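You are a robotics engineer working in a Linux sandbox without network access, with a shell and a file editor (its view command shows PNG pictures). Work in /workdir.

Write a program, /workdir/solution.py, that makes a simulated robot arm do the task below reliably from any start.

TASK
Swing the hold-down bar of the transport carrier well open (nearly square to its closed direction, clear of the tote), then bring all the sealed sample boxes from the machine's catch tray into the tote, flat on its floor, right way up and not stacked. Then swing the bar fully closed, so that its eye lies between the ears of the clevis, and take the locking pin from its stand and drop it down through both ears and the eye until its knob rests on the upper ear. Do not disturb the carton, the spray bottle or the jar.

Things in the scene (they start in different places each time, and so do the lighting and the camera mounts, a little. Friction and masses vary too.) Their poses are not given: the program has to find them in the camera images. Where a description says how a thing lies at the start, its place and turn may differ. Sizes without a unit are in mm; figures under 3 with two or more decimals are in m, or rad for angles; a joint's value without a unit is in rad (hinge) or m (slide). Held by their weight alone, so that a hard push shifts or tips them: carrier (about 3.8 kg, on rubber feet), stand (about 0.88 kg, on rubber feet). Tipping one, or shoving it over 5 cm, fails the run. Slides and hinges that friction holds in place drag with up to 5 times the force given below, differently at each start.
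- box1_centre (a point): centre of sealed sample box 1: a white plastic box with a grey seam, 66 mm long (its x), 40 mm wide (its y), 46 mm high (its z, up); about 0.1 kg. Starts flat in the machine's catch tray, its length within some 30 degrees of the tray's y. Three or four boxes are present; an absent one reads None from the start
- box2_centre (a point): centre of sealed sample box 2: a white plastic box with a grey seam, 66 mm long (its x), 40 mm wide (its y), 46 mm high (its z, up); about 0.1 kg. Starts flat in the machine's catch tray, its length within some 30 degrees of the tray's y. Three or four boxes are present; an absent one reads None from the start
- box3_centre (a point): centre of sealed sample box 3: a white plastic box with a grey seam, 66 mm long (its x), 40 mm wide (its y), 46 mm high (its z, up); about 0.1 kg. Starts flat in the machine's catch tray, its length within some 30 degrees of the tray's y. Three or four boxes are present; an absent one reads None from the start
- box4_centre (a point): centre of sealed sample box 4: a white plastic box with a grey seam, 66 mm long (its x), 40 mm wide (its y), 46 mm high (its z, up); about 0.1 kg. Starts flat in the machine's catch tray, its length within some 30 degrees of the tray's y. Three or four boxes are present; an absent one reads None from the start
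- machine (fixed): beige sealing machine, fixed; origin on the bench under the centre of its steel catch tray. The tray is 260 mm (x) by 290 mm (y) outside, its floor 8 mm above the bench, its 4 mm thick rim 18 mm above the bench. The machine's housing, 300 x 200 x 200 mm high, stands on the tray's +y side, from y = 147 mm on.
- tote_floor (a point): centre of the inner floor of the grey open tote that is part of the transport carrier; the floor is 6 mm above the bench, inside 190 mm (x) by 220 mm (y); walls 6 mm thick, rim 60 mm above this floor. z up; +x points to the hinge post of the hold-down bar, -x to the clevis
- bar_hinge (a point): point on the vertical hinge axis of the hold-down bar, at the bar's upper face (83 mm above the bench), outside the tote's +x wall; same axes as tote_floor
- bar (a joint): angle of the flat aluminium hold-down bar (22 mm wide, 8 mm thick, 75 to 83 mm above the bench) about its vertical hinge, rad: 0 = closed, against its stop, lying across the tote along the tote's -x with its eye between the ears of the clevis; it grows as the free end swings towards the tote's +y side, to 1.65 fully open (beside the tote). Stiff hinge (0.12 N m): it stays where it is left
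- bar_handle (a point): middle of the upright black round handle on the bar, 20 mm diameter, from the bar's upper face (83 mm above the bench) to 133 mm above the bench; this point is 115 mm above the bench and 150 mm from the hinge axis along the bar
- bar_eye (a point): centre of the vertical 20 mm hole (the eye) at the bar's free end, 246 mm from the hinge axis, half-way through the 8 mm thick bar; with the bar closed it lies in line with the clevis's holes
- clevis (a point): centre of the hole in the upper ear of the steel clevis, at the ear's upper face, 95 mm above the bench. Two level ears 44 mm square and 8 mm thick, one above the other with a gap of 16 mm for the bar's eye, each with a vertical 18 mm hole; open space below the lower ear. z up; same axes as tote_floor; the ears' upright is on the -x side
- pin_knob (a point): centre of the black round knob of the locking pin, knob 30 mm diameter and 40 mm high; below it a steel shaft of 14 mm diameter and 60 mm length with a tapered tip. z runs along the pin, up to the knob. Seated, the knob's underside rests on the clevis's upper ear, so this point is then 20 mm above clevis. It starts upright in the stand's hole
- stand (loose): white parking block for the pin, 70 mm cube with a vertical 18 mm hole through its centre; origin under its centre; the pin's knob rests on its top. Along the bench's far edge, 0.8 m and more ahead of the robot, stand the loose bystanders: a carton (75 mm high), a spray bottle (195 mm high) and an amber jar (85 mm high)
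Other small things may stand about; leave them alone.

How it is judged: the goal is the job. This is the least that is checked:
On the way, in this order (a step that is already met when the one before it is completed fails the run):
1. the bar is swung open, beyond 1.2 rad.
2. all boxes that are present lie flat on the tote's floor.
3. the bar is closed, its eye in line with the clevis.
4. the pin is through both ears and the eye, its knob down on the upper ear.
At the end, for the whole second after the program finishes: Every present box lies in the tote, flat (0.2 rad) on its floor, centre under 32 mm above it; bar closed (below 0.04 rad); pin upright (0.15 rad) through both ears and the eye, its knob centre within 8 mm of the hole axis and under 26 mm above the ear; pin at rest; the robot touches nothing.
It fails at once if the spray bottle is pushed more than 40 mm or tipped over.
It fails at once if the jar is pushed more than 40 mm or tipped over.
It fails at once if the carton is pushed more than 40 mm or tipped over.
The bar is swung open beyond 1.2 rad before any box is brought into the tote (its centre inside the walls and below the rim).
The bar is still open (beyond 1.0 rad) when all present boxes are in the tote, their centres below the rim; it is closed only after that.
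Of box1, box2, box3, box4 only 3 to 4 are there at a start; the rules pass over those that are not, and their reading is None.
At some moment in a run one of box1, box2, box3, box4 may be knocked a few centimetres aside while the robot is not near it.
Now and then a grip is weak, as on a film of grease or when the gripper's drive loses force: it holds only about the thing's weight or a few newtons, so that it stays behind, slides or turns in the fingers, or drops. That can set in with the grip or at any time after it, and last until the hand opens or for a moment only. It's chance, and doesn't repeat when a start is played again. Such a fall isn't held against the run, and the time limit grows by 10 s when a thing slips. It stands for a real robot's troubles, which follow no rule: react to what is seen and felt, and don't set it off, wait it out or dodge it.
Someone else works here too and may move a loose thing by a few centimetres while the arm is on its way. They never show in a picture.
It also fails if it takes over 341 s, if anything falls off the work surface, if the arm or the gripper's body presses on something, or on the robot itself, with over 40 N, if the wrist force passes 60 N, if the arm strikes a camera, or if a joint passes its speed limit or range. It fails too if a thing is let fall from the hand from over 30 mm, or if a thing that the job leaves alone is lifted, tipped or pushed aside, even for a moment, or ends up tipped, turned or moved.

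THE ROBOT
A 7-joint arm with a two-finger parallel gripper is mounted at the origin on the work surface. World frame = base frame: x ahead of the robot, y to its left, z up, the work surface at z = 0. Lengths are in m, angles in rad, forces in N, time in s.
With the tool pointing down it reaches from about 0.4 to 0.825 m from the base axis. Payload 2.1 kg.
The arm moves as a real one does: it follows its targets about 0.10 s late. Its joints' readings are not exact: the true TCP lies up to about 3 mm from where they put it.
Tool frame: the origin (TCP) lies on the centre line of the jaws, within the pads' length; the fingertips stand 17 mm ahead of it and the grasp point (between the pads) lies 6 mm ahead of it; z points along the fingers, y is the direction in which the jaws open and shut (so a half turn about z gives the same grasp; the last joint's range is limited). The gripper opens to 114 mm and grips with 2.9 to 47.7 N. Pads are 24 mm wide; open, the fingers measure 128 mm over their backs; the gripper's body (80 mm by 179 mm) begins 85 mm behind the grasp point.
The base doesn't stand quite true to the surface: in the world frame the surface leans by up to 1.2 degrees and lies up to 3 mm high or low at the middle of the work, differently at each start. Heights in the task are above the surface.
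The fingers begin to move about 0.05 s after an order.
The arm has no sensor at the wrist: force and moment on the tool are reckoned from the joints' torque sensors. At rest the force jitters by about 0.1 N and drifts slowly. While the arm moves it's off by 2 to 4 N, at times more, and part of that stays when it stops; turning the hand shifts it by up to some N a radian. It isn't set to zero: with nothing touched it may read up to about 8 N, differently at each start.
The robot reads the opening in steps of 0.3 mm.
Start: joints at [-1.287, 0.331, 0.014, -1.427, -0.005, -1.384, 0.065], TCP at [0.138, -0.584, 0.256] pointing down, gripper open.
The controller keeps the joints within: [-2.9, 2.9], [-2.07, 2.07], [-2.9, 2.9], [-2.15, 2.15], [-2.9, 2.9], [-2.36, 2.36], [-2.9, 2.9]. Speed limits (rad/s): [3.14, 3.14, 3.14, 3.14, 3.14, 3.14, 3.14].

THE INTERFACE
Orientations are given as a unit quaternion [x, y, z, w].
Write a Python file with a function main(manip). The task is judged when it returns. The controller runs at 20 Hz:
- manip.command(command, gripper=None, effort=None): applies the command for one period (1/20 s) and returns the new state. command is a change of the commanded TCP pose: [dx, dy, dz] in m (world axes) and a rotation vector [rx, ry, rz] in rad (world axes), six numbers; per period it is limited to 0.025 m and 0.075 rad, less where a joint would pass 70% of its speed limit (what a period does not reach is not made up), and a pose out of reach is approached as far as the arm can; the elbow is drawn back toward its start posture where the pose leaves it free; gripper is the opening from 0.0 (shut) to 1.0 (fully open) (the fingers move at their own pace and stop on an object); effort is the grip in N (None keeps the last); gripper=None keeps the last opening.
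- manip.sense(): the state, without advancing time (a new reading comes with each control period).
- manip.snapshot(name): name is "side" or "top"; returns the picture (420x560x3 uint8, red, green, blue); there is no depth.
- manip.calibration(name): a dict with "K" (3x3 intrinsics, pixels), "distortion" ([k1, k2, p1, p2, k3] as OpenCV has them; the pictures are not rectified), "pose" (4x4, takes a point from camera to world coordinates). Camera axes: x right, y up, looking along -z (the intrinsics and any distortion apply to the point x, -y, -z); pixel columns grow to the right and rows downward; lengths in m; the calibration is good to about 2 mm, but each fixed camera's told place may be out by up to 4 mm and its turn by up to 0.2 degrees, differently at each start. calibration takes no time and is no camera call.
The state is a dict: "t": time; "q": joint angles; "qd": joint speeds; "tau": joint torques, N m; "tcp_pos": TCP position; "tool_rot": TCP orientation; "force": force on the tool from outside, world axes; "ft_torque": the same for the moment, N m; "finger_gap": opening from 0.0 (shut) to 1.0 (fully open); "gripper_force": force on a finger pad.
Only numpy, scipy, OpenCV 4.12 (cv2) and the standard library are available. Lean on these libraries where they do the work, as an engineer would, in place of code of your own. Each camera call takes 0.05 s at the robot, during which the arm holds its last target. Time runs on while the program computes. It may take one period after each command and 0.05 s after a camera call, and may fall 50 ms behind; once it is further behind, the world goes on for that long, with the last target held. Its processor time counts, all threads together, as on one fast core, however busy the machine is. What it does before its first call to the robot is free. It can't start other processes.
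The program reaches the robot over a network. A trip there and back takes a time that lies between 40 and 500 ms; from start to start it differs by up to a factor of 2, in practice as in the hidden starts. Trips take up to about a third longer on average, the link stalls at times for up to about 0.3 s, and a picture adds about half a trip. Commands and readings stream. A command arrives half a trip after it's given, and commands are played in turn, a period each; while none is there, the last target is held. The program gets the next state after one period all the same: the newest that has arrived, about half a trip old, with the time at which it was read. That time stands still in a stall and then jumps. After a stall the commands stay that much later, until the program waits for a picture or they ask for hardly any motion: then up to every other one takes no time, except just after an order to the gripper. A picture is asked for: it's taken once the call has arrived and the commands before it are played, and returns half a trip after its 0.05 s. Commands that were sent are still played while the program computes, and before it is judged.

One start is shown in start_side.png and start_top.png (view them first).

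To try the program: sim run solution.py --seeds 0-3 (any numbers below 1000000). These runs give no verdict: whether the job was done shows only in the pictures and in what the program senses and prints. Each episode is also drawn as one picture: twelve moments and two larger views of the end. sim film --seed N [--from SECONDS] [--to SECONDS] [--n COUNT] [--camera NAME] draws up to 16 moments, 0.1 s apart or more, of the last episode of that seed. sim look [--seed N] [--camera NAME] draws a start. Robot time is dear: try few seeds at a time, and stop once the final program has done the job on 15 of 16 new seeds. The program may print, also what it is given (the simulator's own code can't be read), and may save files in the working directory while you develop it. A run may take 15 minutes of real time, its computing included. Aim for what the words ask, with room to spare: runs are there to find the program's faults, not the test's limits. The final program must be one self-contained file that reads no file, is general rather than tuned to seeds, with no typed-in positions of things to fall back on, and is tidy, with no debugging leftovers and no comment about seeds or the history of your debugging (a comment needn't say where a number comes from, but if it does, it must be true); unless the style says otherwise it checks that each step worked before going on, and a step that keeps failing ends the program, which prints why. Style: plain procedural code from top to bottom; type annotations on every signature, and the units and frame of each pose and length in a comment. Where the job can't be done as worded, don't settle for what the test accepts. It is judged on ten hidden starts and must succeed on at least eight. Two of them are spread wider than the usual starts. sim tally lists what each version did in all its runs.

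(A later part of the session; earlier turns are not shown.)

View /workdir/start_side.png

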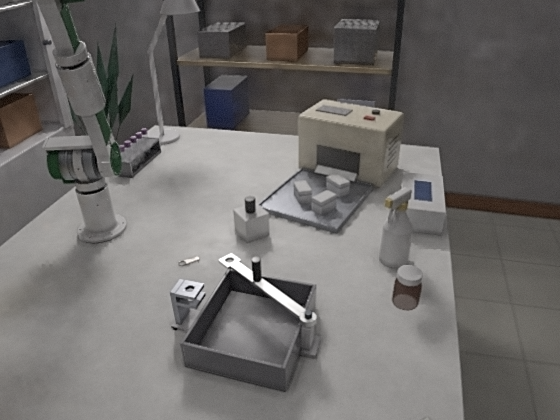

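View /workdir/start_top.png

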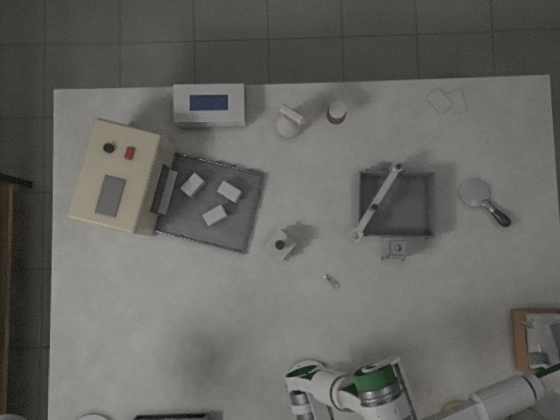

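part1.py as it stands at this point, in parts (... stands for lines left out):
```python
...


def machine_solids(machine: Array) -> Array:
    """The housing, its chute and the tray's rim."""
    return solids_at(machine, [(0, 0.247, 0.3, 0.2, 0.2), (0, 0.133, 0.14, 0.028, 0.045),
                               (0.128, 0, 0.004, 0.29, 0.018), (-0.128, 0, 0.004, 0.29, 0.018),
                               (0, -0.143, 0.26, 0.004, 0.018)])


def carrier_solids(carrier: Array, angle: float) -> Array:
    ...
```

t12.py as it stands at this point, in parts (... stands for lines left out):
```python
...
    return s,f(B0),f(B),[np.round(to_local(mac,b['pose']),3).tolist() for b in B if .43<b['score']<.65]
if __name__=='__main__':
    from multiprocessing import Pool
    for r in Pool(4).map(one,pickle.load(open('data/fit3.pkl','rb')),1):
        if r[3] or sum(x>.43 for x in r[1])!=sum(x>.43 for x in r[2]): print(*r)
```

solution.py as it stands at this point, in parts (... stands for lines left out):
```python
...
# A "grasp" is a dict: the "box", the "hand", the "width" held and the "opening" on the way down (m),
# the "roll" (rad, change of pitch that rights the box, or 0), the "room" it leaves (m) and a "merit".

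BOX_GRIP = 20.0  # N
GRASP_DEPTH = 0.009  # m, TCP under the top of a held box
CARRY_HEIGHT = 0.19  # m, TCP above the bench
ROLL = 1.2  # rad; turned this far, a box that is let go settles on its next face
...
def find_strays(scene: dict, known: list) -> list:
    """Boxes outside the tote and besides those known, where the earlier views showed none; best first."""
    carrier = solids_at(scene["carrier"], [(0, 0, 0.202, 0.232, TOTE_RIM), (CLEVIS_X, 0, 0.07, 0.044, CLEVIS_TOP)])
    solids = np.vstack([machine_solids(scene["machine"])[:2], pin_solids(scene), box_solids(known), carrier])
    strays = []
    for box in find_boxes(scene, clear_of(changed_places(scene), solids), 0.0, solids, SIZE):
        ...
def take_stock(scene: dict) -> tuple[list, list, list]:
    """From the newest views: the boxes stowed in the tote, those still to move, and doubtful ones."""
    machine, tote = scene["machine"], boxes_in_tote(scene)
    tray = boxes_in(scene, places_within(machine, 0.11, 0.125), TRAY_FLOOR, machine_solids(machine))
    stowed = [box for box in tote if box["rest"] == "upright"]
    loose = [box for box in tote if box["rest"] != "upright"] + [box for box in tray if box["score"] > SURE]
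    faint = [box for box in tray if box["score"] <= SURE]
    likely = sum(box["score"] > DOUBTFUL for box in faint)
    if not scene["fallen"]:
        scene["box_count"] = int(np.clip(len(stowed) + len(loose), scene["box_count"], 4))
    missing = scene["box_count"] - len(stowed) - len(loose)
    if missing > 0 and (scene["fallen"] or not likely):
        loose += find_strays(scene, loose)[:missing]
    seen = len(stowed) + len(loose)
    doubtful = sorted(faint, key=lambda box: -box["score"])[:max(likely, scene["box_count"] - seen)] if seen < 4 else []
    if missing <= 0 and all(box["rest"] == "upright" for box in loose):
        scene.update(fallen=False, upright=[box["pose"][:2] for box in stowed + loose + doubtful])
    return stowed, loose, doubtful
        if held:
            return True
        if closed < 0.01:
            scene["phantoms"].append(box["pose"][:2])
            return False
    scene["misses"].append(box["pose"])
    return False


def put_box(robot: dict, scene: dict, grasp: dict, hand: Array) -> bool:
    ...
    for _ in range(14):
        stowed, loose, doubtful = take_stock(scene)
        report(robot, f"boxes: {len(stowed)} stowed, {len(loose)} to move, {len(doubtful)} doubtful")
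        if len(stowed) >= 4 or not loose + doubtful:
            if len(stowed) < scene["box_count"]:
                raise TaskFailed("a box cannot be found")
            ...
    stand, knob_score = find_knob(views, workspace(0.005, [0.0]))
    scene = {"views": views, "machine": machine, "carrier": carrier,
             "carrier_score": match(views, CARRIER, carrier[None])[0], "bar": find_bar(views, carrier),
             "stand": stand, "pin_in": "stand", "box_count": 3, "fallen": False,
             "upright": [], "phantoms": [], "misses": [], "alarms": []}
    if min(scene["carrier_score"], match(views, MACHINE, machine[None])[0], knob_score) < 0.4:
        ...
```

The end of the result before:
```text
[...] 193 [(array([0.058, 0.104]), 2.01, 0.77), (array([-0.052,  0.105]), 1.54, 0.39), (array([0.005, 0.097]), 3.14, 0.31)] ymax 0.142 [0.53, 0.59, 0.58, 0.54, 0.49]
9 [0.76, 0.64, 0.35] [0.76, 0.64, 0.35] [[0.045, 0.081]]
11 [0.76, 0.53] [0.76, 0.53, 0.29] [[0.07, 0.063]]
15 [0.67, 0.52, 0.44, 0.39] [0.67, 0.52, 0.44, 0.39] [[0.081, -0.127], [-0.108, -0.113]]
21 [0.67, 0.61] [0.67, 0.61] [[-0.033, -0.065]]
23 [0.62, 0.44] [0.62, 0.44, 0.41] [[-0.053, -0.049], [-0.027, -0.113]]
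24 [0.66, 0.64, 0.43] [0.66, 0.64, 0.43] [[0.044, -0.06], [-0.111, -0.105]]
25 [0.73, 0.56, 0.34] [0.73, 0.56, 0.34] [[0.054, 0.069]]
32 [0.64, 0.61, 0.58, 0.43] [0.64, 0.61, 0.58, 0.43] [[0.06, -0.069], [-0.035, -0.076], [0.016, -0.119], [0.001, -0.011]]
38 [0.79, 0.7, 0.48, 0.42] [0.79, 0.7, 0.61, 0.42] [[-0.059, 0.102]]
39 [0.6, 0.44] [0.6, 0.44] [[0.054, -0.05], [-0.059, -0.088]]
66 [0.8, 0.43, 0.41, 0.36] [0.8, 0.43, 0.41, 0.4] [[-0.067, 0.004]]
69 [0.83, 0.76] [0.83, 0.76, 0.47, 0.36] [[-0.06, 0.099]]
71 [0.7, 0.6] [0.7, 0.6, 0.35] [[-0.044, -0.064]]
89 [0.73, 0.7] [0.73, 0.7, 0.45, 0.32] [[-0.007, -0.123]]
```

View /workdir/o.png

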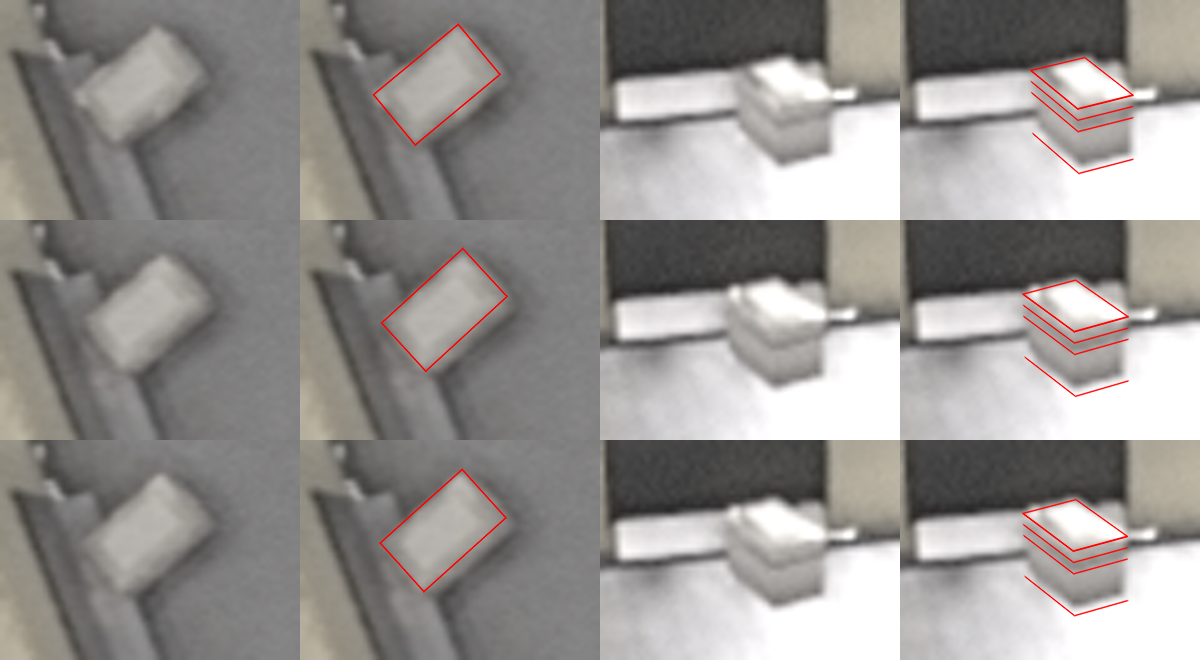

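```bash
cd /workdir && python3 - <<'F'
def sub(path, pairs):
    s=open(path).read()
    for a,b in pairs:
        assert s.count(a)==1,(a,s.count(a))
        s=s.replace(a,b)
    open(path,'w').write(s)
sub('part1.py',[('''    """The housing, its chute and the tray's rim."""
    return solids_at(machine, [(0, 0.247, 0.3, 0.2, 0.2), (0, 0.133, 0.14, 0.028, 0.045),
                               (0.128, 0, 0.004, 0.29, 0.018), (-0.128, 0, 0.004, 0.29, 0.018),
                               (0, -0.143, 0.26, 0.004, 0.018)])
''','''    """The housing and the tray's rim. The chute is left out: it does not stop a box."""
    return solids_at(machine, [(0, 0.247, 0.3, 0.2, 0.2), (0, -0.143, 0.26, 0.004, 0.018),
                               (0.128, 0, 0.004, 0.29, 0.018), (-0.128, 0, 0.004, 0.29, 0.018)])
''')])
sub('part2.py',[('machine_solids(scene["machine"])[:2]','machine_solids(scene["machine"])[:1]'),
('places_within(machine, 0.11, 0.125)','places_within(machine, 0.11, 0.13)'),
('''            scene["phantoms"].append(box["pose"][:2])
            return False
''','''            scene["phantoms"].append(box["pose"][:2])
            if box["score"] > SURE and not scene["fallen"]:  # it has been counted
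                scene["box_count"] = max(scene["box_count"] - 1, FEWEST_BOXES)
            return False
'''),
('''BOX_GRIP = 20.0  # N
''','''FEWEST_BOXES, MOST_BOXES = 3, 4
BOX_GRIP = 20.0  # N
'''),
('scene["box_count"], 4))','scene["box_count"], MOST_BOXES))'),
('''    doubtful = sorted(faint, key=lambda box: -box["score"])[:max(likely, scene["box_count"] - seen)] if seen < 4 else []
''','''    worth_trying = max(likely, scene["box_count"] - seen) if seen < MOST_BOXES else 0
    doubtful = sorted(faint, key=lambda box: -box["score"])[:worth_trying]
'''),
('len(stowed) >= 4 or','len(stowed) >= MOST_BOXES or'),
('"box_count": 3,','"box_count": FEWEST_BOXES,')])
F
cat part1.py part2.py > lib.py; cat > t13.py <<'F'
from lib import *
import pickle
def one(r):
    s,cams,car,mac,a,kn,B0,_=r
    rng=np.random.default_rng(s); bad=[]
    sc=dict(machine=mac,carrier=car,stand=kn,pin_in='stand',bar=1.55)
    if pin_blocks_bar(sc): sc['pin_in']='clevis'
    for i in range(25):
        yaw=rng.uniform(0,np.pi); ex=.033*abs(np.cos(yaw))+.02*abs(np.sin(yaw)); ey=.033*abs(np.sin(yaw))+.02*abs(np.cos(yaw))
        l=np.array([np.clip(rng.uniform(-.13,.13),-.126+ex,.126-ex),np.clip(rng.uniform(-.1,.2) if i%2 else rng.uniform(-.15,.15),-.141+ey,.147-ey),yaw])
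        box=dict(pose=compose(mac,l),floor=TRAY_FLOOR,rest='upright',score=1)
        g=plan_grasp(box,fixtures(sc))
        if g['room']<0.002: bad.append((s,np.round(l,3).tolist(),round(float(g['room']),4),round(float(np.hypot(*box['pose'][:2])),2))); continue
        try: plan_release(g,sc,[dict(pose=compose(car,[x,y,np.pi/2]),floor=TOTE_FLOOR,rest='upright') for x,y in [(.042,.052),(.042,-.052),(-.042,.052)]])
        except TaskFailed: bad.append((s,np.round(l,3).tolist(),'release',np.round(g['hand'],2).tolist()))
    return bad
if __name__=='__main__':
    from multiprocessing import Pool
    R=sum(Pool(4).map(one,pickle.load(open('data/fit3.pkl','rb')),1),[]); print(len(R),'of',97*25)
    for r in R[:60]: print(r)
F
OMP_NUM_THREADS=1 python3 t13.py
```

```text
   release [-0.042 -0.052] [ 0.481 -0.366  0.043  1.544 -0.   ] 0.019000000000000017
   release [-0.042 -0.052] [ 0.481 -0.366  0.043 -0.026 -0.   ] 0.01999999999999998
   release [-0.042 -0.052] [ 0.481 -0.366  0.043 -1.597 -0.   ] 0.019000000000000017
   release [-0.042 -0.043] [ 0.482 -0.357  0.043 -0.026 -0.   ] 0.015499999999999958
   release [-0.042 -0.052] [ 0.476 -0.366  0.043 -0.026 -0.   ] 0.020000000000000014
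   release [-0.042 -0.043] [ 0.484 -0.358  0.043 -0.026 -0.   ] 0.015499999999999965
   release [-0.034 -0.052] [ 0.49  -0.366  0.043  1.544  0.3  ] 0.0085999999999999
   release [-0.042 -0.052] [ 0.481 -0.366  0.043 -0.026 -0.   ] 0.020000000000000014
   release [-0.042 -0.043] [ 0.484 -0.358  0.043 -0.026 -0.   ] 0.015499999999999965
   release [-0.042 -0.052] [ 0.481 -0.366  0.043 -0.026 -0.   ] 0.019999999999999997
   release [-0.034 -0.052] [ 0.49  -0.371  0.043  1.544  0.3  ] 0.008599999999999965
   release [-0.042 -0.052] [ 0.481 -0.366  0.043  1.544  0.3  ] 0.019000000000000038
   release [-0.042 -0.052] [ 0.481 -0.366  0.043  1.544  0.15 ] 0.019000000000000024
   release [-0.042 -0.035] [ 0.482 -0.349  0.043 -1.597  0.45 ] 0.007523424238914948
   release [-0.042 -0.052] [ 0.481 -0.366  0.043  1.544  0.15 ] 0.019000000000000024
   release [-0.042 -0.052] [ 0.481 -0.366  0.043 -0.026 -0.   ] 0.019999999999999993
   release [-0.042 -0.052] [ 0.481 -0.366  0.043 -1.597 -0.   ] 0.019000000000000017
   release [-0.042 -0.043] [ 0.482 -0.353  0.043 -1.597  0.45 ] 0.004554602410953356
   release [-0.042 -0.043] [ 0.482 -0.357  0.043 -0.026 -0.   ] 0.015499999999999958
   release [-0.042 -0.052] [ 0.481 -0.366  0.043  1.544 -0.   ] 0.019000000000000017
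   release [-0.042 -0.043] [ 0.442 -0.347  0.043 -0.092 -0.   ] 0.015499999999999965
   release [-0.042 -0.052] [ 0.446 -0.356  0.043 -1.663 -0.   ] 0.01899999999999998
   release [-0.042 -0.052] [ 0.446 -0.356  0.043  1.479 -0.   ] 0.018999999999999986
   release [-0.042 -0.043] [ 0.447 -0.348  0.043 -0.092 -0.   ] 0.015499999999999972
   release [-0.042 -0.052] [ 0.446 -0.356  0.043  1.479 -0.   ] 0.018999999999999986
   release [-0.042 -0.044] [ 0.444 -0.347  0.043 -0.092 -0.   ] 0.015499999999999937
   release [-0.042 -0.052] [ 0.447 -0.345  0.043 -1.663 -0.   ] 0.019
   release [-0.042 -0.052] [ 0.446 -0.356  0.043 -0.092 -0.   ] 0.019999999999999945
   release [-0.042 -0.052] [ 0.446 -0.356  0.043 -0.092 -0.   ] 0.019999999999999952
   release [-0.042 -0.052] [ 0.446 -0.356  0.043  1.479 -0.   ] 0.018999999999999986
   release [-0.042 -0.044] [ 0.447 -0.348  0.043 -0.092 -0.   ] 0.015499999999999972
   release [-0.042 -0.052] [ 0.446 -0.356  0.043  1.479  0.15 ] 0.01899999999999999
   release [-0.008 -0.052] [ 0.479 -0.359  0.043 -0.092  0.45 ] 0.010210896664052192
   release [-0.042 -0.052] [ 0.446 -0.356  0.043 -1.663 -0.   ] 0.01899999999999998
   release [-0.042 -0.052] [ 0.446 -0.356  0.043 -1.663 -0.   ] 0.01899999999999998
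   release [-0.042 -0.052] [ 0.446 -0.356  0.043 -0.092 -0.   ] 0.01999999999999996
   release [-0.042 -0.052] [ 0.446 -0.356  0.043 -0.092 -0.   ] 0.019999999999999928
   release [-0.042 -0.052] [ 0.446 -0.356  0.043 -0.092 -0.   ] 0.019999999999999945
   release [-0.042 -0.052] [ 0.446 -0.356  0.043  1.479 -0.   ] 0.018999999999999986
   release [-0.034 -0.052] [ 0.454 -0.357  0.043  1.479  0.3  ] 0.008599999999999962
   release [-0.042 -0.052] [ 0.446 -0.356  0.043 -1.663 -0.   ] 0.01899999999999998
   release [-0.042 -0.044] [ 0.448 -0.336  0.043 -1.663  0.45 ] 0.007523424238914948
   release [-0.042 -0.052] [ 0.446 -0.356  0.043 -0.092 -0.   ] 0.019999999999999983
   release [-0.042 -0.052] [ 0.521 -0.355  0.043  1.534 -0.   ] 0.018999999999999895
   release [-0.042 -0.052] [ 0.521 -0.355  0.043 -1.607 -0.   ] 0.018999999999999902
   release [-0.042 -0.052] [ 0.521 -0.355  0.043  1.534 -0.   ] 0.018999999999999895
   release [-0.042 -0.052] [ 0.521 -0.355  0.043  1.534 -0.   ] 0.018999999999999895
   release [-0.034 -0.026] [ 0.53  -0.334  0.043  1.534  0.45 ] 0.008599999999999969
   release [-0.042 -0.052] [ 0.521 -0.355  0.043  1.534 -0.   ] 0.018999999999999895
   release [-0.042 -0.052] [ 0.521 -0.367  0.043  1.534  0.3  ] 0.018999999999999868
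   release [-0.042 -0.052] [ 0.521 -0.355  0.043 -0.037 -0.   ] 0.0199999999999999
   release [-0.042 -0.052] [ 0.521 -0.355  0.043 -0.037 -0.   ] 0.019999999999999903
   release [-0.042 -0.052] [ 0.521 -0.355  0.043  1.534 -0.   ] 0.018999999999999895
   release [-0.042 -0.052] [ 0.521 -0.355  0.043  1.534  0.3  ] 0.018999999999999892
   release [-0.042 -0.052] [ 0.521 -0.355  0.043  1.534 -0.   ] 0.018999999999999895
   release [-0.042 -0.052] [ 0.521 -0.361  0.043  1.534  0.15 ] 0.018999999999999878
   release [-0.042 -0.043] [ 0.517 -0.346  0.043 -0.037  0.15 ] 0.013146627208531412
   release [-0.042 -0.052] [ 0.527 -0.355  0.043 -0.037 -0.   ] 0.019999999999999928
   release [-0.042 -0.052] [ 0.521 -0.355  0.043  1.534 -0.   ] 0.018999999999999895
   release [-0.042 -0.052] [ 0.521 -0.355  0.043  1.534 -0.   ] 0.018999999999999895
   release [-0.042 -0.052] [ 0.521 -0.355  0.043  1.534  0.15 ] 0.018999999999999895
   release [-0.042 -0.052] [ 0.521 -0.355  0.043 -0.037 -0.   ] 0.019999999999999872
   release [-0.042 -0.052] [ 0.521 -0.355  0.043 -1.607 -0.   ] 0.018999999999999902
   release [-0.042 -0.052] [ 0.527 -0.355  0.043 -0.037 -0.   ] 0.0199999999999999
   release [-0.042 -0.052] [ 0.521 -0.355  0.043  1.534 -0.   ] 0.018999999999999895
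   release [-0.042 -0.052] [ 0.521 -0.355  0.043 -1.607 -0.   ] 0.018999999999999902
   release [-0.034 -0.052] [ 0.53  -0.356  0.043  1.534  0.3  ] 0.008600000000000035
   release [-0.042 -0.052] [ 0.521 -0.355  0.043 -0.037 -0.3  ] 0.0199999999999999
   release [-0.042 -0.052] [ 0.457 -0.35   0.043 -0.111 -0.   ] 0.019999999999999976
   release [-0.042 -0.052] [ 0.457 -0.35   0.043 -0.111 -0.   ] 0.02000000000000001
   release [-0.034 -0.035] [ 0.466 -0.345  0.043  1.46   0.45 ] 0.01803738903918767
   release [-0.042 -0.044] [ 0.458 -0.341  0.043 -0.111 -0.   ] 0.015499999999999986
   release [-0.042 -0.052] [ 0.457 -0.35   0.043 -0.111 -0.   ] 0.01999999999999999
   release [-0.042 -0.052] [ 0.457 -0.35   0.043  1.46   0.3  ] 0.019000000000000006
   release [-0.042 -0.052] [ 0.457 -0.35   0.043  1.46  -0.   ] 0.019
   release [-0.034 -0.052] [ 0.465 -0.355  0.043  1.46   0.3  ] 0.008600000000000049
   release [-0.042 -0.044] [ 0.458 -0.341  0.043 -0.111 -0.   ] 0.015499999999999986
   release [-0.042 -0.052] [ 0.457 -0.35   0.043 -0.111 -0.   ] 0.019999999999999952
   release [-0.034 -0.044] [ 0.467 -0.342  0.043  1.46   0.45 ] 0.008599999999999986
   release [-0.042 -0.052] [ 0.457 -0.35   0.043 -0.111 -0.   ] 0.019999999999999945
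   release [-0.042 -0.052] [ 0.457 -0.35   0.043 -1.682 -0.   ] 0.019
   release [-0.042 -0.052] [ 0.457 -0.355  0.043  1.46   0.15 ] 0.018999999999999996
   release [-0.034 -0.035] [ 0.466 -0.345  0.043  1.46   0.45 ] 0.01803738903918767
   release [-0.042 -0.044] [ 0.456 -0.341  0.043 -0.111 -0.   ] 0.01549999999999993
   release [-0.042 -0.052] [ 0.457 -0.35   0.043 -1.682 -0.   ] 0.019
   release [-0.042 -0.052] [ 0.457 -0.35   0.043 -0.111 -0.   ] 0.019999999999999952
   release [-0.042 -0.052] [ 0.457 -0.35   0.043  1.46  -0.   ] 0.019
   release [-0.034 -0.035] [ 0.466 -0.345  0.043  1.46   0.45 ] 0.01803738903918767
   release [-0.042 -0.052] [ 0.457 -0.35   0.043 -0.111 -0.   ] 0.01999999999999999
   release [-0.042 -0.052] [ 0.487 -0.359  0.043 -1.613 -0.   ] 0.018999999999999993
   release [-0.042 -0.052] [ 0.487 -0.359  0.043 -0.042 -0.   ] 0.019999999999999976
   release [-0.042 -0.052] [ 0.487 -0.359  0.043 -1.613 -0.   ] 0.018999999999999993
   release [-0.034 -0.052] [ 0.495 -0.364  0.043  1.528  0.3  ] 0.008599999999999948
   release [-0.042 -0.052] [ 0.487 -0.359  0.043  1.528 -0.   ] 0.01899999999999999
   release [-0.042 -0.052] [ 0.487 -0.359  0.043 -0.042 -0.   ] 0.01999999999999998
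   release [-0.042 -0.052] [ 0.487 -0.359  0.043  1.528 -0.   ] 0.01899999999999999
   release [-0.034 -0.052] [ 0.495 -0.364  0.043  1.528  0.3  ] 0.008599999999999951
   release [-0.042 -0.052] [ 0.487 -0.359  0.043 -1.613 -0.   ]   release [-0.042 -0.035] [ 0.464 -0.354  0.043  1.444  0.45 ] 0.01803738903918767
   release [-0.034 -0.052] [ 0.472 -0.366  0.043  1.444  0.3  ] 0.008599999999999965
   release [-0.042 -0.052] [ 0.476 -0.361  0.043 -0.127 -0.   ] 0.019999999999999973
   release [-0.042 -0.052] [ 0.464 -0.36   0.043 -1.698 -0.   ] 0.01899999999999998
   release [-0.042 -0.052] [ 0.464 -0.36   0.043  1.444 -0.   ] 0.018999999999999986
   release [-0.042 -0.043] [ 0.465 -0.351  0.043 -0.127 -0.   ] 0.015499999999999972
   release [-0.042 -0.052] [ 0.462 -0.372  0.043  1.444 -0.   ] 0.018999999999999996
   release [-0.042 -0.052] [ 0.464 -0.36   0.043 -1.698 -0.   ] 0.01899999999999998
   release [-0.042 -0.052] [ 0.463 -0.366  0.043  1.444  0.15 ] 0.01899999999999997
   release [-0.042 -0.052] [ 0.464 -0.36   0.043 -0.127 -0.   ] 0.02
   release [-0.042 -0.052] [ 0.464 -0.36   0.043  1.444  0.15 ] 0.018999999999999958
   release [-0.042 -0.043] [ 0.465 -0.351  0.043 -0.127 -0.   ] 0.015499999999999972
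   release [-0.042 -0.052] [ 0.464 -0.36   0.043  1.444 -0.   ] 0.018999999999999986
   release [-0.042 -0.044] [ 0.465 -0.351  0.043 -0.127 -0.   ] 0.015499999999999972
   release [-0.042 -0.043] [ 0.463 -0.351  0.043 -0.127 -0.   ] 0.015499999999999993
   release [-0.042 -0.052] [ 0.464 -0.36   0.043 -1.698 -0.   ] 0.01899999999999998
   release [-0.042 -0.052] [ 0.464 -0.36   0.043 -0.127 -0.   ] 0.019999999999999907
   release [-0.042 -0.052] [ 0.464 -0.36   0.043 -0.127 -0.   ] 0.01999999999999997
   release [-0.042 -0.052] [ 0.462 -0.372  0.043  1.444  0.3  ] 0.018999999999999927
   release [-0.042 -0.052] [ 0.464 -0.36   0.043  1.444 -0.   ] 0.018999999999999986
   release [-0.034 -0.052] [ 0.486 -0.274  0.043  1.473  0.3  ] 0.008600000000000052
   release [-0.042 -0.052] [ 0.479 -0.269  0.043 -0.097 -0.   ] 0.019999999999999997
   release [-0.042 -0.052] [ 0.479 -0.269  0.043 -1.668 -0.   ] 0.01899999999999999
   release [-0.042 -0.052] [ 0.477 -0.281  0.043  1.473  0.15 ] 0.01899999999999998
   release [-0.042 -0.052] [ 0.479 -0.269  0.043  1.473  0.45 ] 0.019
   release [-0.042 -0.043] [ 0.479 -0.26   0.043 -0.097 -0.   ] 0.015499999999999972
   release [-0.042 -0.052] [ 0.479 -0.269  0.043 -0.097 -0.   ] 0.019999999999999976
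   release [-0.042 -0.052] [ 0.479 -0.269  0.043  1.473 -0.   ] 0.019000000000000006
   release [-0.042 -0.052] [ 0.479 -0.269  0.043 -0.097 -0.   ] 0.01999999999999995
   release [-0.042 -0.052] [ 0.478 -0.275  0.043  1.473  0.15 ] 0.018999999999999958
   release [-0.042 -0.052] [ 0.478 -0.275  0.043  1.473  0.3  ] 0.019000000000000034
   release [-0.042 -0.052] [ 0.479 -0.269  0.043  1.473 -0.   ] 0.019000000000000006
   release [-0.042 -0.052] [ 0.479 -0.269  0.043 -0.097 -0.   ] 0.020000000000000007
   release [-0.042 -0.043] [ 0.479 -0.26   0.043 -0.097 -0.   ] 0.015499999999999972
   release [-0.042 -0.043] [ 0.479 -0.26   0.043 -0.097 -0.   ] 0.015499999999999972
   release [-0.042 -0.052] [ 0.479 -0.269  0.043 -0.097 -0.   ] 0.01999999999999996
   release [-0.042 -0.052] [ 0.479 -0.269  0.043  1.473 -0.   ] 0.019000000000000006
   release [-0.042 -0.052] [ 0.478 -0.275  0.043  1.473 -0.   ] 0.019000000000000034
   release [-0.042 -0.052] [ 0.477 -0.281  0.043  1.473  0.3  ] 0.018999999999999996
   release [-0.034 -0.052] [ 0.486 -0.274  0.043  1.473  0.3  ] 0.008600000000000052
   release [-0.042 -0.052] [ 0.479 -0.269  0.043 -0.097 -0.   ] 0.019999999999999973
   release [-0.042 -0.052] [ 0.479 -0.269  0.043 -0.097 -0.   ] 0.019999999999999976
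   release [-0.042 -0.052] [ 0.475 -0.366  0.043  1.674 -0.   ] 0.018999999999999993
   release [-0.042 -0.044] [ 0.474 -0.357  0.043  0.103 -0.   ] 0.015499999999999917
   release [-0.042 -0.052] [ 0.475 -0.366  0.043  1.674 -0.   ] 0.018999999999999993
   release [-0.042 -0.052] [ 0.475 -0.366  0.043  0.103 -0.   ] 0.019999999999999973
   release [-0.042 -0.052] [ 0.476 -0.377  0.043  1.674 -0.   ] 0.018999999999999993
   release [-0.042 -0.052] [ 0.475 -0.366  0.043 -1.467 -0.   ] 0.019000000000000013
   release [-0.042 -0.052] [ 0.475 -0.366  0.043  0.103 -0.   ] 0.019999999999999952
   release [-0.042 -0.052] [ 0.475 -0.366  0.043  0.103 -0.   ] 0.019999999999999955
   release [-0.042 -0.044] [ 0.474 -0.357  0.043  0.103 -0.   ] 0.015499999999999917
   release [-0.042 -0.052] [ 0.475 -0.366  0.043 -1.467 -0.   ] 0.019000000000000013
   release [-0.042 -0.052] [ 0.475 -0.366  0.043  0.103 -0.   ] 0.02000000000000002
   release [-0.042 -0.052] [ 0.475 -0.371  0.043  1.674  0.15 ] 0.01899999999999999
   release [-0.042 -0.052] [ 0.475 -0.366  0.043 -1.467 -0.   ] 0.019000000000000013
   release [-0.042 -0.052] [ 0.475 -0.366  0.043  1.674  0.15 ] 0.018999999999999993
   release [-0.042 -0.044] [ 0.474 -0.357  0.043  0.103 -0.   ] 0.015499999999999917
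   release [-0.042 -0.052] [ 0.475 -0.366  0.043 -1.467 -0.   ] 0.019000000000000013
   release [-0.042 -0.052] [ 0.476 -0.377  0.043  1.674  0.15 ] 0.018999999999999986
   release [-0.042 -0.052] [ 0.475 -0.366  0.043  1.674 -0.   ] 0.018999999999999993
   release [-0.042 -0.052] [ 0.475 -0.366  0.043  1.674 -0.   ] 0.018999999999999993
   release [-0.042 -0.052] [ 0.475 -0.366  0.043  0.103 -0.   ] 0.019999999999999962
   release [-0.042 -0.052] [ 0.475 -0.371  0.043  1.674  0.15 ] 0.01899999999999999
   release [-0.042 -0.052] [ 0.475 -0.366  0.043  0.103 -0.   ] 0.019999999999999987
   release [-0.042 -0.052] [ 0.475 -0.366  0.043  0.103 -0.   ] 0.01999999999999999
   release [-0.042 -0.052] [ 0.42  -0.357  0.043 -0.108 -0.   ] 0.01999999999999991
   release [-0.034 -0.052] [ 0.428 -0.363  0.043  1.463  0.3  ] 0.008599999999999948
   release [-0.034 -0.052] [ 0.428 -0.363  0.043  1.463  0.3  ] 0.00859999999999993
   release [-0.042 -0.052] [ 0.42  -0.357  0.043  1.463 -0.   ] 0.018999999999999937
   release [-0.042 -0.052] [ 0.42  -0.351  0.043 -1.678 -0.   ] 0.018999999999999965
   release [-0.042 -0.043] [ 0.421 -0.349  0.043 -0.108 -0.   ] 0.015499999999999958
   release [-0.042 -0.052] [ 0.419 -0.363  0.043  1.463 -0.   ] 0.018999999999999965
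   release [-0.042 -0.052] [ 0.42  -0.357  0.043  1.463 -0.   ] 0.018999999999999937
   release [-0.042 -0.052] [ 0.408 -0.356  0.043 -0.108 -0.   ] 0.019999999999999952
   release [-0.042 -0.052] [ 0.42  -0.357  0.043  1.463 -0.   ] 0.018999999999999937
   release [-0.042 -0.052] [ 0.42  -0.357  0.043 -0.108 -0.   ] 0.019999999999999945
   release [-0.042 -0.044] [ 0.422 -0.337  0.043 -1.678  0.45 ] 0.007523424238914975
   release [-0.042 -0.052] [ 0.42  -0.357  0.043  1.463 -0.   ] 0.018999999999999937
   release [-0.042 -0.035] [ 0.422 -0.34   0.043 -1.678  0.45 ] 0.007523424238914948
   release [-0.042 -0.052] [ 0.42  -0.357  0.043 -0.108 -0.   ] 0.019999999999999882
   release [-0.042 -0.052] [ 0.414 -0.357  0.043 -0.108 -0.   ] 0.019999999999999938
< truncated lines 179-2076 >
...5
   release [-0.042 -0.043] [ 0.478 -0.35   0.043  0.085 -0.   ] 0.015499999999999965
   release [-0.042 -0.052] [ 0.479 -0.358  0.043 -1.485 -0.   ] 0.018999999999999927
   release [-0.042 -0.052] [ 0.479 -0.358  0.043  0.085 -0.   ] 0.01999999999999989
   release [-0.042 -0.052] [ 0.479 -0.358  0.043  0.085 -0.   ] 0.019999999999999945
   release [-0.042 -0.052] [ 0.479 -0.358  0.043 -1.485 -0.   ] 0.018999999999999927
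   release [-0.042 -0.052] [ 0.479 -0.364  0.043  1.656  0.15 ] 0.01899999999999995
   release [-0.042 -0.052] [ 0.479 -0.358  0.043  0.085 -0.   ] 0.019999999999999952
   release [-0.042 -0.035] [ 0.477 -0.335  0.043 -1.485  0.45 ] 0.007523424238914975
   release [-0.042 -0.052] [ 0.473 -0.359  0.043  0.085 -0.   ] 0.01999999999999984
   release [-0.042 -0.052] [ 0.478 -0.346  0.043  1.656 -0.   ] 0.018999999999999916
   release [-0.042 -0.052] [ 0.479 -0.358  0.043  0.085 -0.   ] 0.019999999999999945
   release [-0.042 -0.052] [ 0.479 -0.358  0.043  0.085 -0.   ] 0.019999999999999928
   release [-0.042 -0.052] [ 0.479 -0.358  0.043  1.656 -0.   ] 0.01899999999999993
   release [-0.042 -0.052] [ 0.495 -0.258  0.043  1.5    0.3  ] 0.01899999999999997
   release [-0.034 -0.052] [ 0.504 -0.264  0.043  1.5    0.3  ] 0.008599999999999879
   release [-0.042 -0.052] [ 0.495 -0.258  0.043 -1.641 -0.   ] 0.018999999999999972
   release [-0.042 -0.052] [ 0.495 -0.258  0.043 -0.071 -0.   ] 0.019999999999999962
   release [-0.042 -0.052] [ 0.495 -0.258  0.043  1.5   -0.   ] 0.01899999999999995
   release [-0.042 -0.052] [ 0.495 -0.258  0.043  1.5    0.3  ] 0.01899999999999997
   release [-0.042 -0.043] [ 0.496 -0.249  0.043 -0.071  0.15 ] 0.013146627208531398
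   release [-0.042 -0.052] [ 0.495 -0.258  0.043 -0.071 -0.   ] 0.01999999999999991
   release [-0.042 -0.052] [ 0.495 -0.258  0.043 -1.641 -0.   ] 0.018999999999999972
   release [-0.042 -0.052] [ 0.495 -0.258  0.043  1.5   -0.   ] 0.01899999999999995
   release [-0.042 -0.044] [ 0.491 -0.249  0.043 -0.071  0.15 ] 0.013146627208531412
   release [-0.042 -0.052] [ 0.495 -0.264  0.043  1.5    0.3  ] 0.01899999999999996
   release [-0.042 -0.052] [ 0.495 -0.258  0.043  1.5   -0.   ] 0.01899999999999995
   release [-0.042 -0.044] [ 0.491 -0.249  0.043 -0.071  0.15 ] 0.013146627208531384
   release [-0.042 -0.052] [ 0.495 -0.264  0.043  1.5    0.45 ] 0.019000000000000006
   release [-0.042 -0.043] [ 0.494 -0.249  0.043 -0.071 -0.   ] 0.015499999999999951
   release [-0.042 -0.052] [ 0.495 -0.258  0.043 -1.641 -0.   ] 0.018999999999999972
   release [-0.042 -0.052] [ 0.495 -0.258  0.043 -1.641 -0.   ] 0.018999999999999972
   release [-0.042 -0.052] [ 0.495 -0.258  0.043  1.5    0.3  ] 0.01899999999999997
   release [-0.042 -0.052] [ 0.495 -0.258  0.043  1.5   -0.   ] 0.01899999999999995
   release [-0.034 -0.052] [ 0.504 -0.259  0.043  1.5    0.3  ] 0.008599999999999917
   release [-0.042 -0.052] [ 0.501 -0.259  0.043 -0.071 -0.   ] 0.019999999999999893
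   release [-0.034 -0.052] [ 0.504 -0.264  0.043  1.5    0.3  ] 0.008599999999999983
   release [-0.042 -0.052] [ 0.495 -0.258  0.043  1.5   -0.   ] 0.01899999999999995
   release [-0.042 -0.052] [ 0.501 -0.259  0.043 -0.071 -0.   ] 0.019999999999999893
   release [-0.042 -0.052] [ 0.486 -0.335  0.043  0.108 -0.   ] 0.020000000000000007
   release [-0.042 -0.052] [ 0.486 -0.335  0.043  1.678 -0.   ] 0.019000000000000024
   release [-0.042 -0.052] [ 0.486 -0.335  0.043 -1.463 -0.   ] 0.019000000000000024
   release [-0.042 -0.043] [ 0.481 -0.327  0.043  0.108  0.15 ] 0.013146627208531384
   release [-0.042 -0.052] [ 0.486 -0.335  0.043  1.678 -0.   ] 0.019000000000000024
   release [-0.042 -0.052] [ 0.486 -0.335  0.043  0.108 -0.   ] 0.020000000000000035
   release [-0.042 -0.052] [ 0.486 -0.335  0.043  0.108 -0.   ] 0.019999999999999987
   release [-0.042 -0.043] [ 0.484 -0.315  0.043 -1.463  0.45 ] 0.007523424238914975
   release [-0.042 -0.052] [ 0.486 -0.335  0.043  1.678 -0.   ] 0.019000000000000024
   release [-0.042 -0.052] [ 0.486 -0.335  0.043 -1.463 -0.   ] 0.019000000000000024
   release [-0.042 -0.052] [ 0.486 -0.335  0.043  0.108 -0.   ] 0.020000000000000018
   release [-0.042 -0.052] [ 0.486 -0.335  0.043 -1.463 -0.   ] 0.019000000000000024
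   release [-0.042 -0.043] [ 0.485 -0.322  0.043 -1.463  0.45 ] 0.004554602410953321
   release [-0.042 -0.052] [ 0.486 -0.335  0.043  1.678 -0.   ] 0.019000000000000024
   release [-0.042 -0.052] [ 0.486 -0.335  0.043  0.108 -0.   ] 0.02
   release [-0.042 -0.052] [ 0.486 -0.335  0.043  1.678  0.15 ] 0.019000000000000038
   release [-0.042 -0.052] [ 0.486 -0.335  0.043  0.108 -0.   ] 0.020000000000000018
   release [-0.042 -0.043] [ 0.486 -0.326  0.043  0.108 -0.   ] 0.015500000000000007
   release [-0.042 -0.044] [ 0.481 -0.327  0.043  0.108 -0.   ] 0.015500000000000048
   release [-0.042 -0.052] [ 0.486 -0.335  0.043  0.108 -0.   ] 0.02
   release [-0.042 -0.052] [ 0.486 -0.335  0.043  0.108 -0.   ] 0.020000000000000007
   release [-0.042 -0.052] [ 0.486 -0.335  0.043  0.108 -0.   ] 0.019999999999999962
   release [-0.042 -0.052] [ 0.486 -0.335  0.043  0.108 -0.   ] 0.02000000000000001
   release [-0.042 -0.044] [ 0.486 -0.326  0.043  0.108 -0.   ] 0.015500000000000007
   release [-0.042 -0.043] [ 0.486 -0.326  0.043  0.108 -0.   ] 0.015500000000000007
   release [-0.042 -0.052] [ 0.467 -0.387  0.043 -1.451  0.3  ] 0.008020174632795977
   release [-0.042 -0.052] [ 0.467 -0.393  0.043  0.12  -0.   ] 0.02000000000000001
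   release [-0.042 -0.052] [ 0.467 -0.393  0.043 -1.451 -0.   ] 0.019000000000000006
   release [-0.042 -0.052] [ 0.467 -0.388  0.043 -1.451  0.3  ] 0.005999999999999987
   release [-0.042 -0.052] [ 0.473 -0.392  0.043  0.12  -0.   ] 0.019999999999999983
   release [-0.042 -0.052] [ 0.467 -0.393  0.043  1.691 -0.   ] 0.019000000000000006
   release [-0.042 -0.052] [ 0.467 -0.393  0.043  0.12  -0.   ] 0.020000000000000018
   release [-0.042 -0.035] [ 0.465 -0.375  0.043 -1.451  0.45 ] 0.007523424238914975
   release [-0.042 -0.052] [ 0.467 -0.393  0.043  1.691 -0.   ] 0.019000000000000006
   release [-0.042 -0.052] [ 0.467 -0.393  0.043  1.691 -0.   ] 0.019000000000000006
   release [-0.042 -0.044] [ 0.466 -0.384  0.043  0.12   0.15 ] 0.01314662720853137
   release [-0.042 -0.052] [ 0.467 -0.393  0.043  1.691 -0.   ] 0.019000000000000006
   release [-0.042 -0.052] [ 0.467 -0.393  0.043  1.691 -0.   ] 0.019000000000000006
   release [-0.042 -0.052] [ 0.467 -0.387  0.043 -1.451 -0.   ] 0.019
   release [-0.042 -0.052] [ 0.466 -0.381  0.043 -1.451  0.3  ] 0.008020174632795963
   release [-0.042 -0.052] [ 0.473 -0.392  0.043  0.12  -0.   ] 0.020000000000000035
   release [-0.042 -0.052] [ 0.466 -0.381  0.043 -1.451 -0.   ] 0.018999999999999972
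   release [-0.042 -0.052] [ 0.467 -0.387  0.043 -1.451  0.3  ] 0.008020174632795977
   release [-0.042 -0.035] [ 0.465 -0.37   0.043 -1.451  0.45 ] 0.0075234242389149615
   release [-0.042 -0.044] [ 0.466 -0.384  0.043  0.12  -0.   ] 0.015499999999999965
   release [-0.042 -0.052] [ 0.467 -0.393  0.043 -1.451 -0.   ] 0.019000000000000006
   release [-0.008 -0.052] [ 0.498 -0.389  0.043  0.12   0.3  ] 0.010400000000000034
   release [-0.042 -0.052] [ 0.468 -0.399  0.043  1.691  0.15 ] 0.018999999999999986

   release [-0.042 -0.052] [ 0.473 -0.232  0.043  1.461 -0.   ] 0.01899999999999998
   release [-0.042 -0.052] [ 0.473 -0.232  0.043 -0.109 -0.   ] 0.01999999999999993
   release [-0.042 -0.052] [ 0.473 -0.232  0.043 -0.109 -0.   ] 0.01999999999999997
   release [-0.042 -0.043] [ 0.47  -0.223  0.043 -0.109 -0.   ] 0.015499999999999979
   release [-0.042 -0.052] [ 0.473 -0.232  0.043  1.461 -0.   ] 0.01899999999999998
   release [-0.042 -0.052] [ 0.473 -0.232  0.043  1.461  0.15 ] 0.018999999999999954
   release [-0.042 -0.052] [ 0.473 -0.232  0.043 -0.109 -0.15 ] 0.01999999999999992
   release [-0.042 -0.052] [ 0.473 -0.232  0.043 -0.109 -0.   ] 0.019999999999999917
   release [-0.042 -0.052] [ 0.473 -0.232  0.043 -1.68  -0.   ] 0.018999999999999982
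   release [-0.042 -0.052] [ 0.473 -0.232  0.043 -1.68  -0.   ] 0.018999999999999982
   release [-0.042 -0.052] [ 0.473 -0.232  0.043  1.461 -0.15 ] 0.018376961845107374
   release [-0.042 -0.052] [ 0.473 -0.232  0.043  1.461 -0.   ] 0.01899999999999998
   release [-0.042 -0.043] [ 0.474 -0.224  0.043 -0.109 -0.   ] 0.015499999999999972
   release [-0.042 -0.043] [ 0.542 -0.238  0.043 -0.051 -0.   ] 0.0155
   release [-0.042 -0.052] [ 0.544 -0.247  0.043 -1.622 -0.   ] 0.01899999999999993
   release [-0.042 -0.052] [ 0.544 -0.247  0.043 -0.051 -0.   ] 0.019999999999999928
   release [-0.042 -0.043] [ 0.542 -0.238  0.043 -0.051  0.15 ] 0.013146627208531412
   release [-0.042 -0.052] [ 0.543 -0.259  0.043  1.519  0.3  ] 0.018999999999999944
   release [-0.042 -0.052] [ 0.544 -0.247  0.043  1.519  0.15 ] 0.01899999999999992
   release [-0.042 -0.052] [ 0.544 -0.247  0.043 -0.051 -0.   ] 0.019999999999999917
   release [-0.034 -0.052] [ 0.552 -0.252  0.043  1.519  0.3  ] 0.008599999999999976
   release [-0.042 -0.052] [ 0.532 -0.246  0.043 -0.051 -0.   ] 0.019999999999999928
   release [-0.042 -0.052] [ 0.544 -0.247  0.043 -0.051 -0.   ] 0.019999999999999952
   release [-0.042 -0.052] [ 0.544 -0.247  0.043  1.519 -0.   ] 0.01899999999999993
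   release [-0.042 -0.052] [ 0.544 -0.247  0.043  1.519 -0.   ] 0.01899999999999993
   release [-0.042 -0.043] [ 0.544 -0.238  0.043 -0.051  0.15 ] 0.013146627208531384
   release [-0.042 -0.052] [ 0.544 -0.253  0.043  1.519  0.45 ] 0.018999999999999947
   release [-0.042 -0.052] [ 0.556 -0.248  0.043 -0.051 -0.   ] 0.019999999999999917
   release [-0.042 -0.043] [ 0.544 -0.238  0.043 -0.051 -0.   ] 0.015499999999999958
   release [-0.042 -0.052] [ 0.544 -0.247  0.043  1.519 -0.   ] 0.01899999999999993
   release [-0.042 -0.052] [ 0.544 -0.247  0.043  1.519 -0.   ] 0.01899999999999993
   release [-0.042 -0.052] [ 0.544 -0.247  0.043  1.519 -0.   ] 0.01899999999999993
   release [-0.042 -0.043] [ 0.544 -0.238  0.043 -0.051 -0.   ] 0.015499999999999958
   release [-0.042 -0.052] [ 0.544 -0.253  0.043  1.519  0.15 ] 0.018999999999999923
   release [-0.042 -0.052] [ 0.543 -0.259  0.043  1.519  0.45 ] 0.016802768708299082
   release [-0.042 -0.052] [ 0.544 -0.247  0.043 -0.051 -0.   ] 0.019999999999999952
   release [-0.042 -0.052] [ 0.55  -0.247  0.043 -0.051 -0.   ] 0.019999999999999928
   release [-0.034 -0.052] [ 0.552 -0.247  0.043  1.519  0.3  ] 0.008599999999999986
   release [-0.042 -0.052] [ 0.471 -0.352  0.043 -0.01  -0.   ] 0.019999999999999987
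   release [-0.042 -0.052] [ 0.471 -0.352  0.043 -1.581 -0.   ] 0.01900000000000002
   release [-0.042 -0.044] [ 0.471 -0.343  0.043 -0.01  -0.   ] 0.015500000000000007
   release [-0.042 -0.044] [ 0.466 -0.343  0.043 -0.01   0.15 ] 0.013146627208531398
   release [-0.042 -0.043] [ 0.471 -0.338  0.043 -1.581  0.45 ] 0.00455460241095345
   release [-0.042 -0.052] [ 0.471 -0.352  0.043 -0.01  -0.   ] 0.02000000000000001
   release [-0.042 -0.052] [ 0.471 -0.352  0.043 -0.01  -0.15 ] 0.019999999999999997
   release [-0.042 -0.052] [ 0.471 -0.352  0.043 -0.01  -0.   ] 0.019999999999999997
   release [-0.042 -0.052] [ 0.471 -0.352  0.043 -0.01  -0.   ] 0.019999999999999997
   release [-0.042 -0.052] [ 0.471 -0.346  0.043  1.561 -0.   ] 0.018999999999999982
   release [-0.042 -0.044] [ 0.471 -0.343  0.043 -0.01  -0.   ] 0.015500000000000007
   release [-0.042 -0.035] [ 0.471 -0.328  0.043 -1.581  0.45 ] 0.007523424238914975
   release [-0.042 -0.052] [ 0.465 -0.351  0.043 -0.01  -0.   ] 0.019999999999999962
   release [-0.042 -0.052] [ 0.471 -0.352  0.043 -0.01  -0.   ] 0.020000000000000042
   release [-0.034 -0.052] [ 0.479 -0.354  0.043  1.561  0.3  ] 0.008600000000000031
   release [-0.042 -0.052] [ 0.471 -0.352  0.043 -0.01  -0.   ] 0.020000000000000028
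   release [-0.042 -0.043] [ 0.471 -0.331  0.043 -1.581  0.45 ] 0.007523424238914975
   release [-0.042 -0.052] [ 0.471 -0.346  0.043  1.561 -0.   ] 0.018999999999999982
   release [-0.042 -0.052] [ 0.471 -0.352  0.043 -0.01  -0.   ] 0.019999999999999987
   release [-0.042 -0.052] [ 0.471 -0.352  0.043 -0.01  -0.   ] 0.019999999999999987
   release [-0.042 -0.052] [ 0.471 -0.352  0.043 -1.581 -0.   ] 0.01900000000000002
   release [-0.042 -0.052] [ 0.471 -0.352  0.043 -0.01  -0.   ] 0.019999999999999997
   release [-0.042 -0.052] [ 0.471 -0.352  0.043  1.561 -0.15 ] 0.018376961845107346
201 of 2425
(104, [-0.032, 0.116, 0.394], 0.0007, 0.62)
(104, [0.068, 0.109, 2.338], -0.0102, 0.7)
(0, [0.034, 0.117, 0.331], 0.0004, 0.66)
(1, [-0.004, 0.109, 0.881], -0.0048, 0.65)
(1, [-0.088, 0.109, 0.87], -0.002, 0.6)
(1, [0.029, 0.11, 2.44], -0.0128, 0.68)
(1, [-0.08, 0.111, 2.473], -0.0035, 0.61)
(1, [-0.087, 0.107, 0.601], -0.0007, 0.6)
(2, [0.094, 0.105, 1.989], -0.0355, 0.78)
(2, [0.102, 0.113, 1.606], -0.0343, 0.79)
(2, [0.1, 0.084, 1.377], -0.0148, 0.77)
(2, [0.102, 0.112, 1.434], -0.0246, 0.79)
(2, [-0.088, 0.117, 0.354], 0.0013, 0.65)
(3, [-0.088, 0.11, 2.429], -0.0166, 0.54)
(3, [-0.086, 0.114, 2.673], 0.0009, 0.54)
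(4, [-0.085, 0.111, 2.519], -0.0058, 0.56)
(4, [0.05, 0.111, 0.682], -0.0115, 0.65)
(4, [-0.072, 0.113, 0.536], -0.0016, 0.57)
(5, [-0.013, 0.109, 2.194], 0.0011, 0.63)
(5, [-0.034, 0.114, 2.654], -0.0007, 0.61)
(5, [0.063, 0.102, 0.754], -0.0087, 0.69)
(5, [-0.028, 0.112, 0.61], -0.0066, 0.62)
(6, [-0.088, 0.116, 0.386], 0.0008, 0.62)
(6, [-0.013, 0.111, 0.662], -0.0102, 0.65)
(7, [-0.052, 0.11, 0.708], -0.0132, 0.65)
(7, [-0.06, 0.114, 0.485], -0.0007, 0.65)
(9, [0.056, 0.11, 2.443], -0.0126, 0.68)
(9, [-0.048, 0.111, 2.465], -0.0167, 0.59)
(9, [0.088, 0.111, 2.459], -0.0128, 0.71)
(9, [-0.088, 0.111, 2.457], -0.0086, 0.56)
(10, [-0.05, 0.114, 2.681], -0.0003, 0.65)
(10, [0.088, 0.11, 2.41], -0.0148, 0.76)
(11, [0.013, 0.112, 2.566], -0.0043, 0.62)
(12, [-0.088, 0.111, 0.633], -0.006, 0.65)
(12, [0.073, 0.113, 0.535], -0.002, 0.76)
(12, [0.026, 0.109, 2.29], -0.0075, 0.72)
(12, [-0.025, 0.118, 0.322], 0.001, 0.69)
(14, [-0.087, 0.097, 2.371], 0.0001, 0.59)
(14, [0.04, 0.106, 0.882], -0.0017, 0.7)
(14, [-0.088, 0.114, 0.476], -0.0006, 0.6)
(16, [-0.082, 0.109, 2.521], -0.0029, 0.59)
(16, [0.05, 0.114, 0.487], -0.0007, 0.69)
(16, [-0.088, 0.112, 2.519], -0.0059, 0.59)
(16, [0.088, 0.115, 2.726], 0.0004, 0.72)
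(17, [-0.037, 0.111, 0.638], -0.0085, 0.57)
(17, [0.041, 0.098, 0.744], -0.0038, 0.61)
(17, [-0.012, 0.111, 0.625], -0.0076, 0.58)
(18, [-0.048, 0.116, 0.385], 0.0009, 0.64)
(18, [0.008, 0.109, 2.19], 0.0016, 0.67)
(18, [0.066, 0.109, 2.281], -0.0044, 0.72)
(23, [0.04, 0.117, 0.357], 0.0013, 0.68)
(23, [0.032, 0.109, 0.796], -0.0125, 0.67)
(24, [-0.046, 0.116, 2.767], 0.001, 0.59)
(24, [0.088, 0.111, 0.655], -0.0073, 0.72)
(24, [-0.063, 0.099, 0.764], -0.0059, 0.57)
(25, [0.069, 0.11, 0.709], -0.0055, 0.76)
(26, [0.013, 0.109, 0.808], -0.0114, 0.66)
(26, [0.071, 0.109, 0.868], -0.006, 0.7)
(27, [0.088, 0.111, 2.491], -0.0094, 0.73)
(27, [0.032, 0.115, 0.424], 0.0003, 0.68)
```

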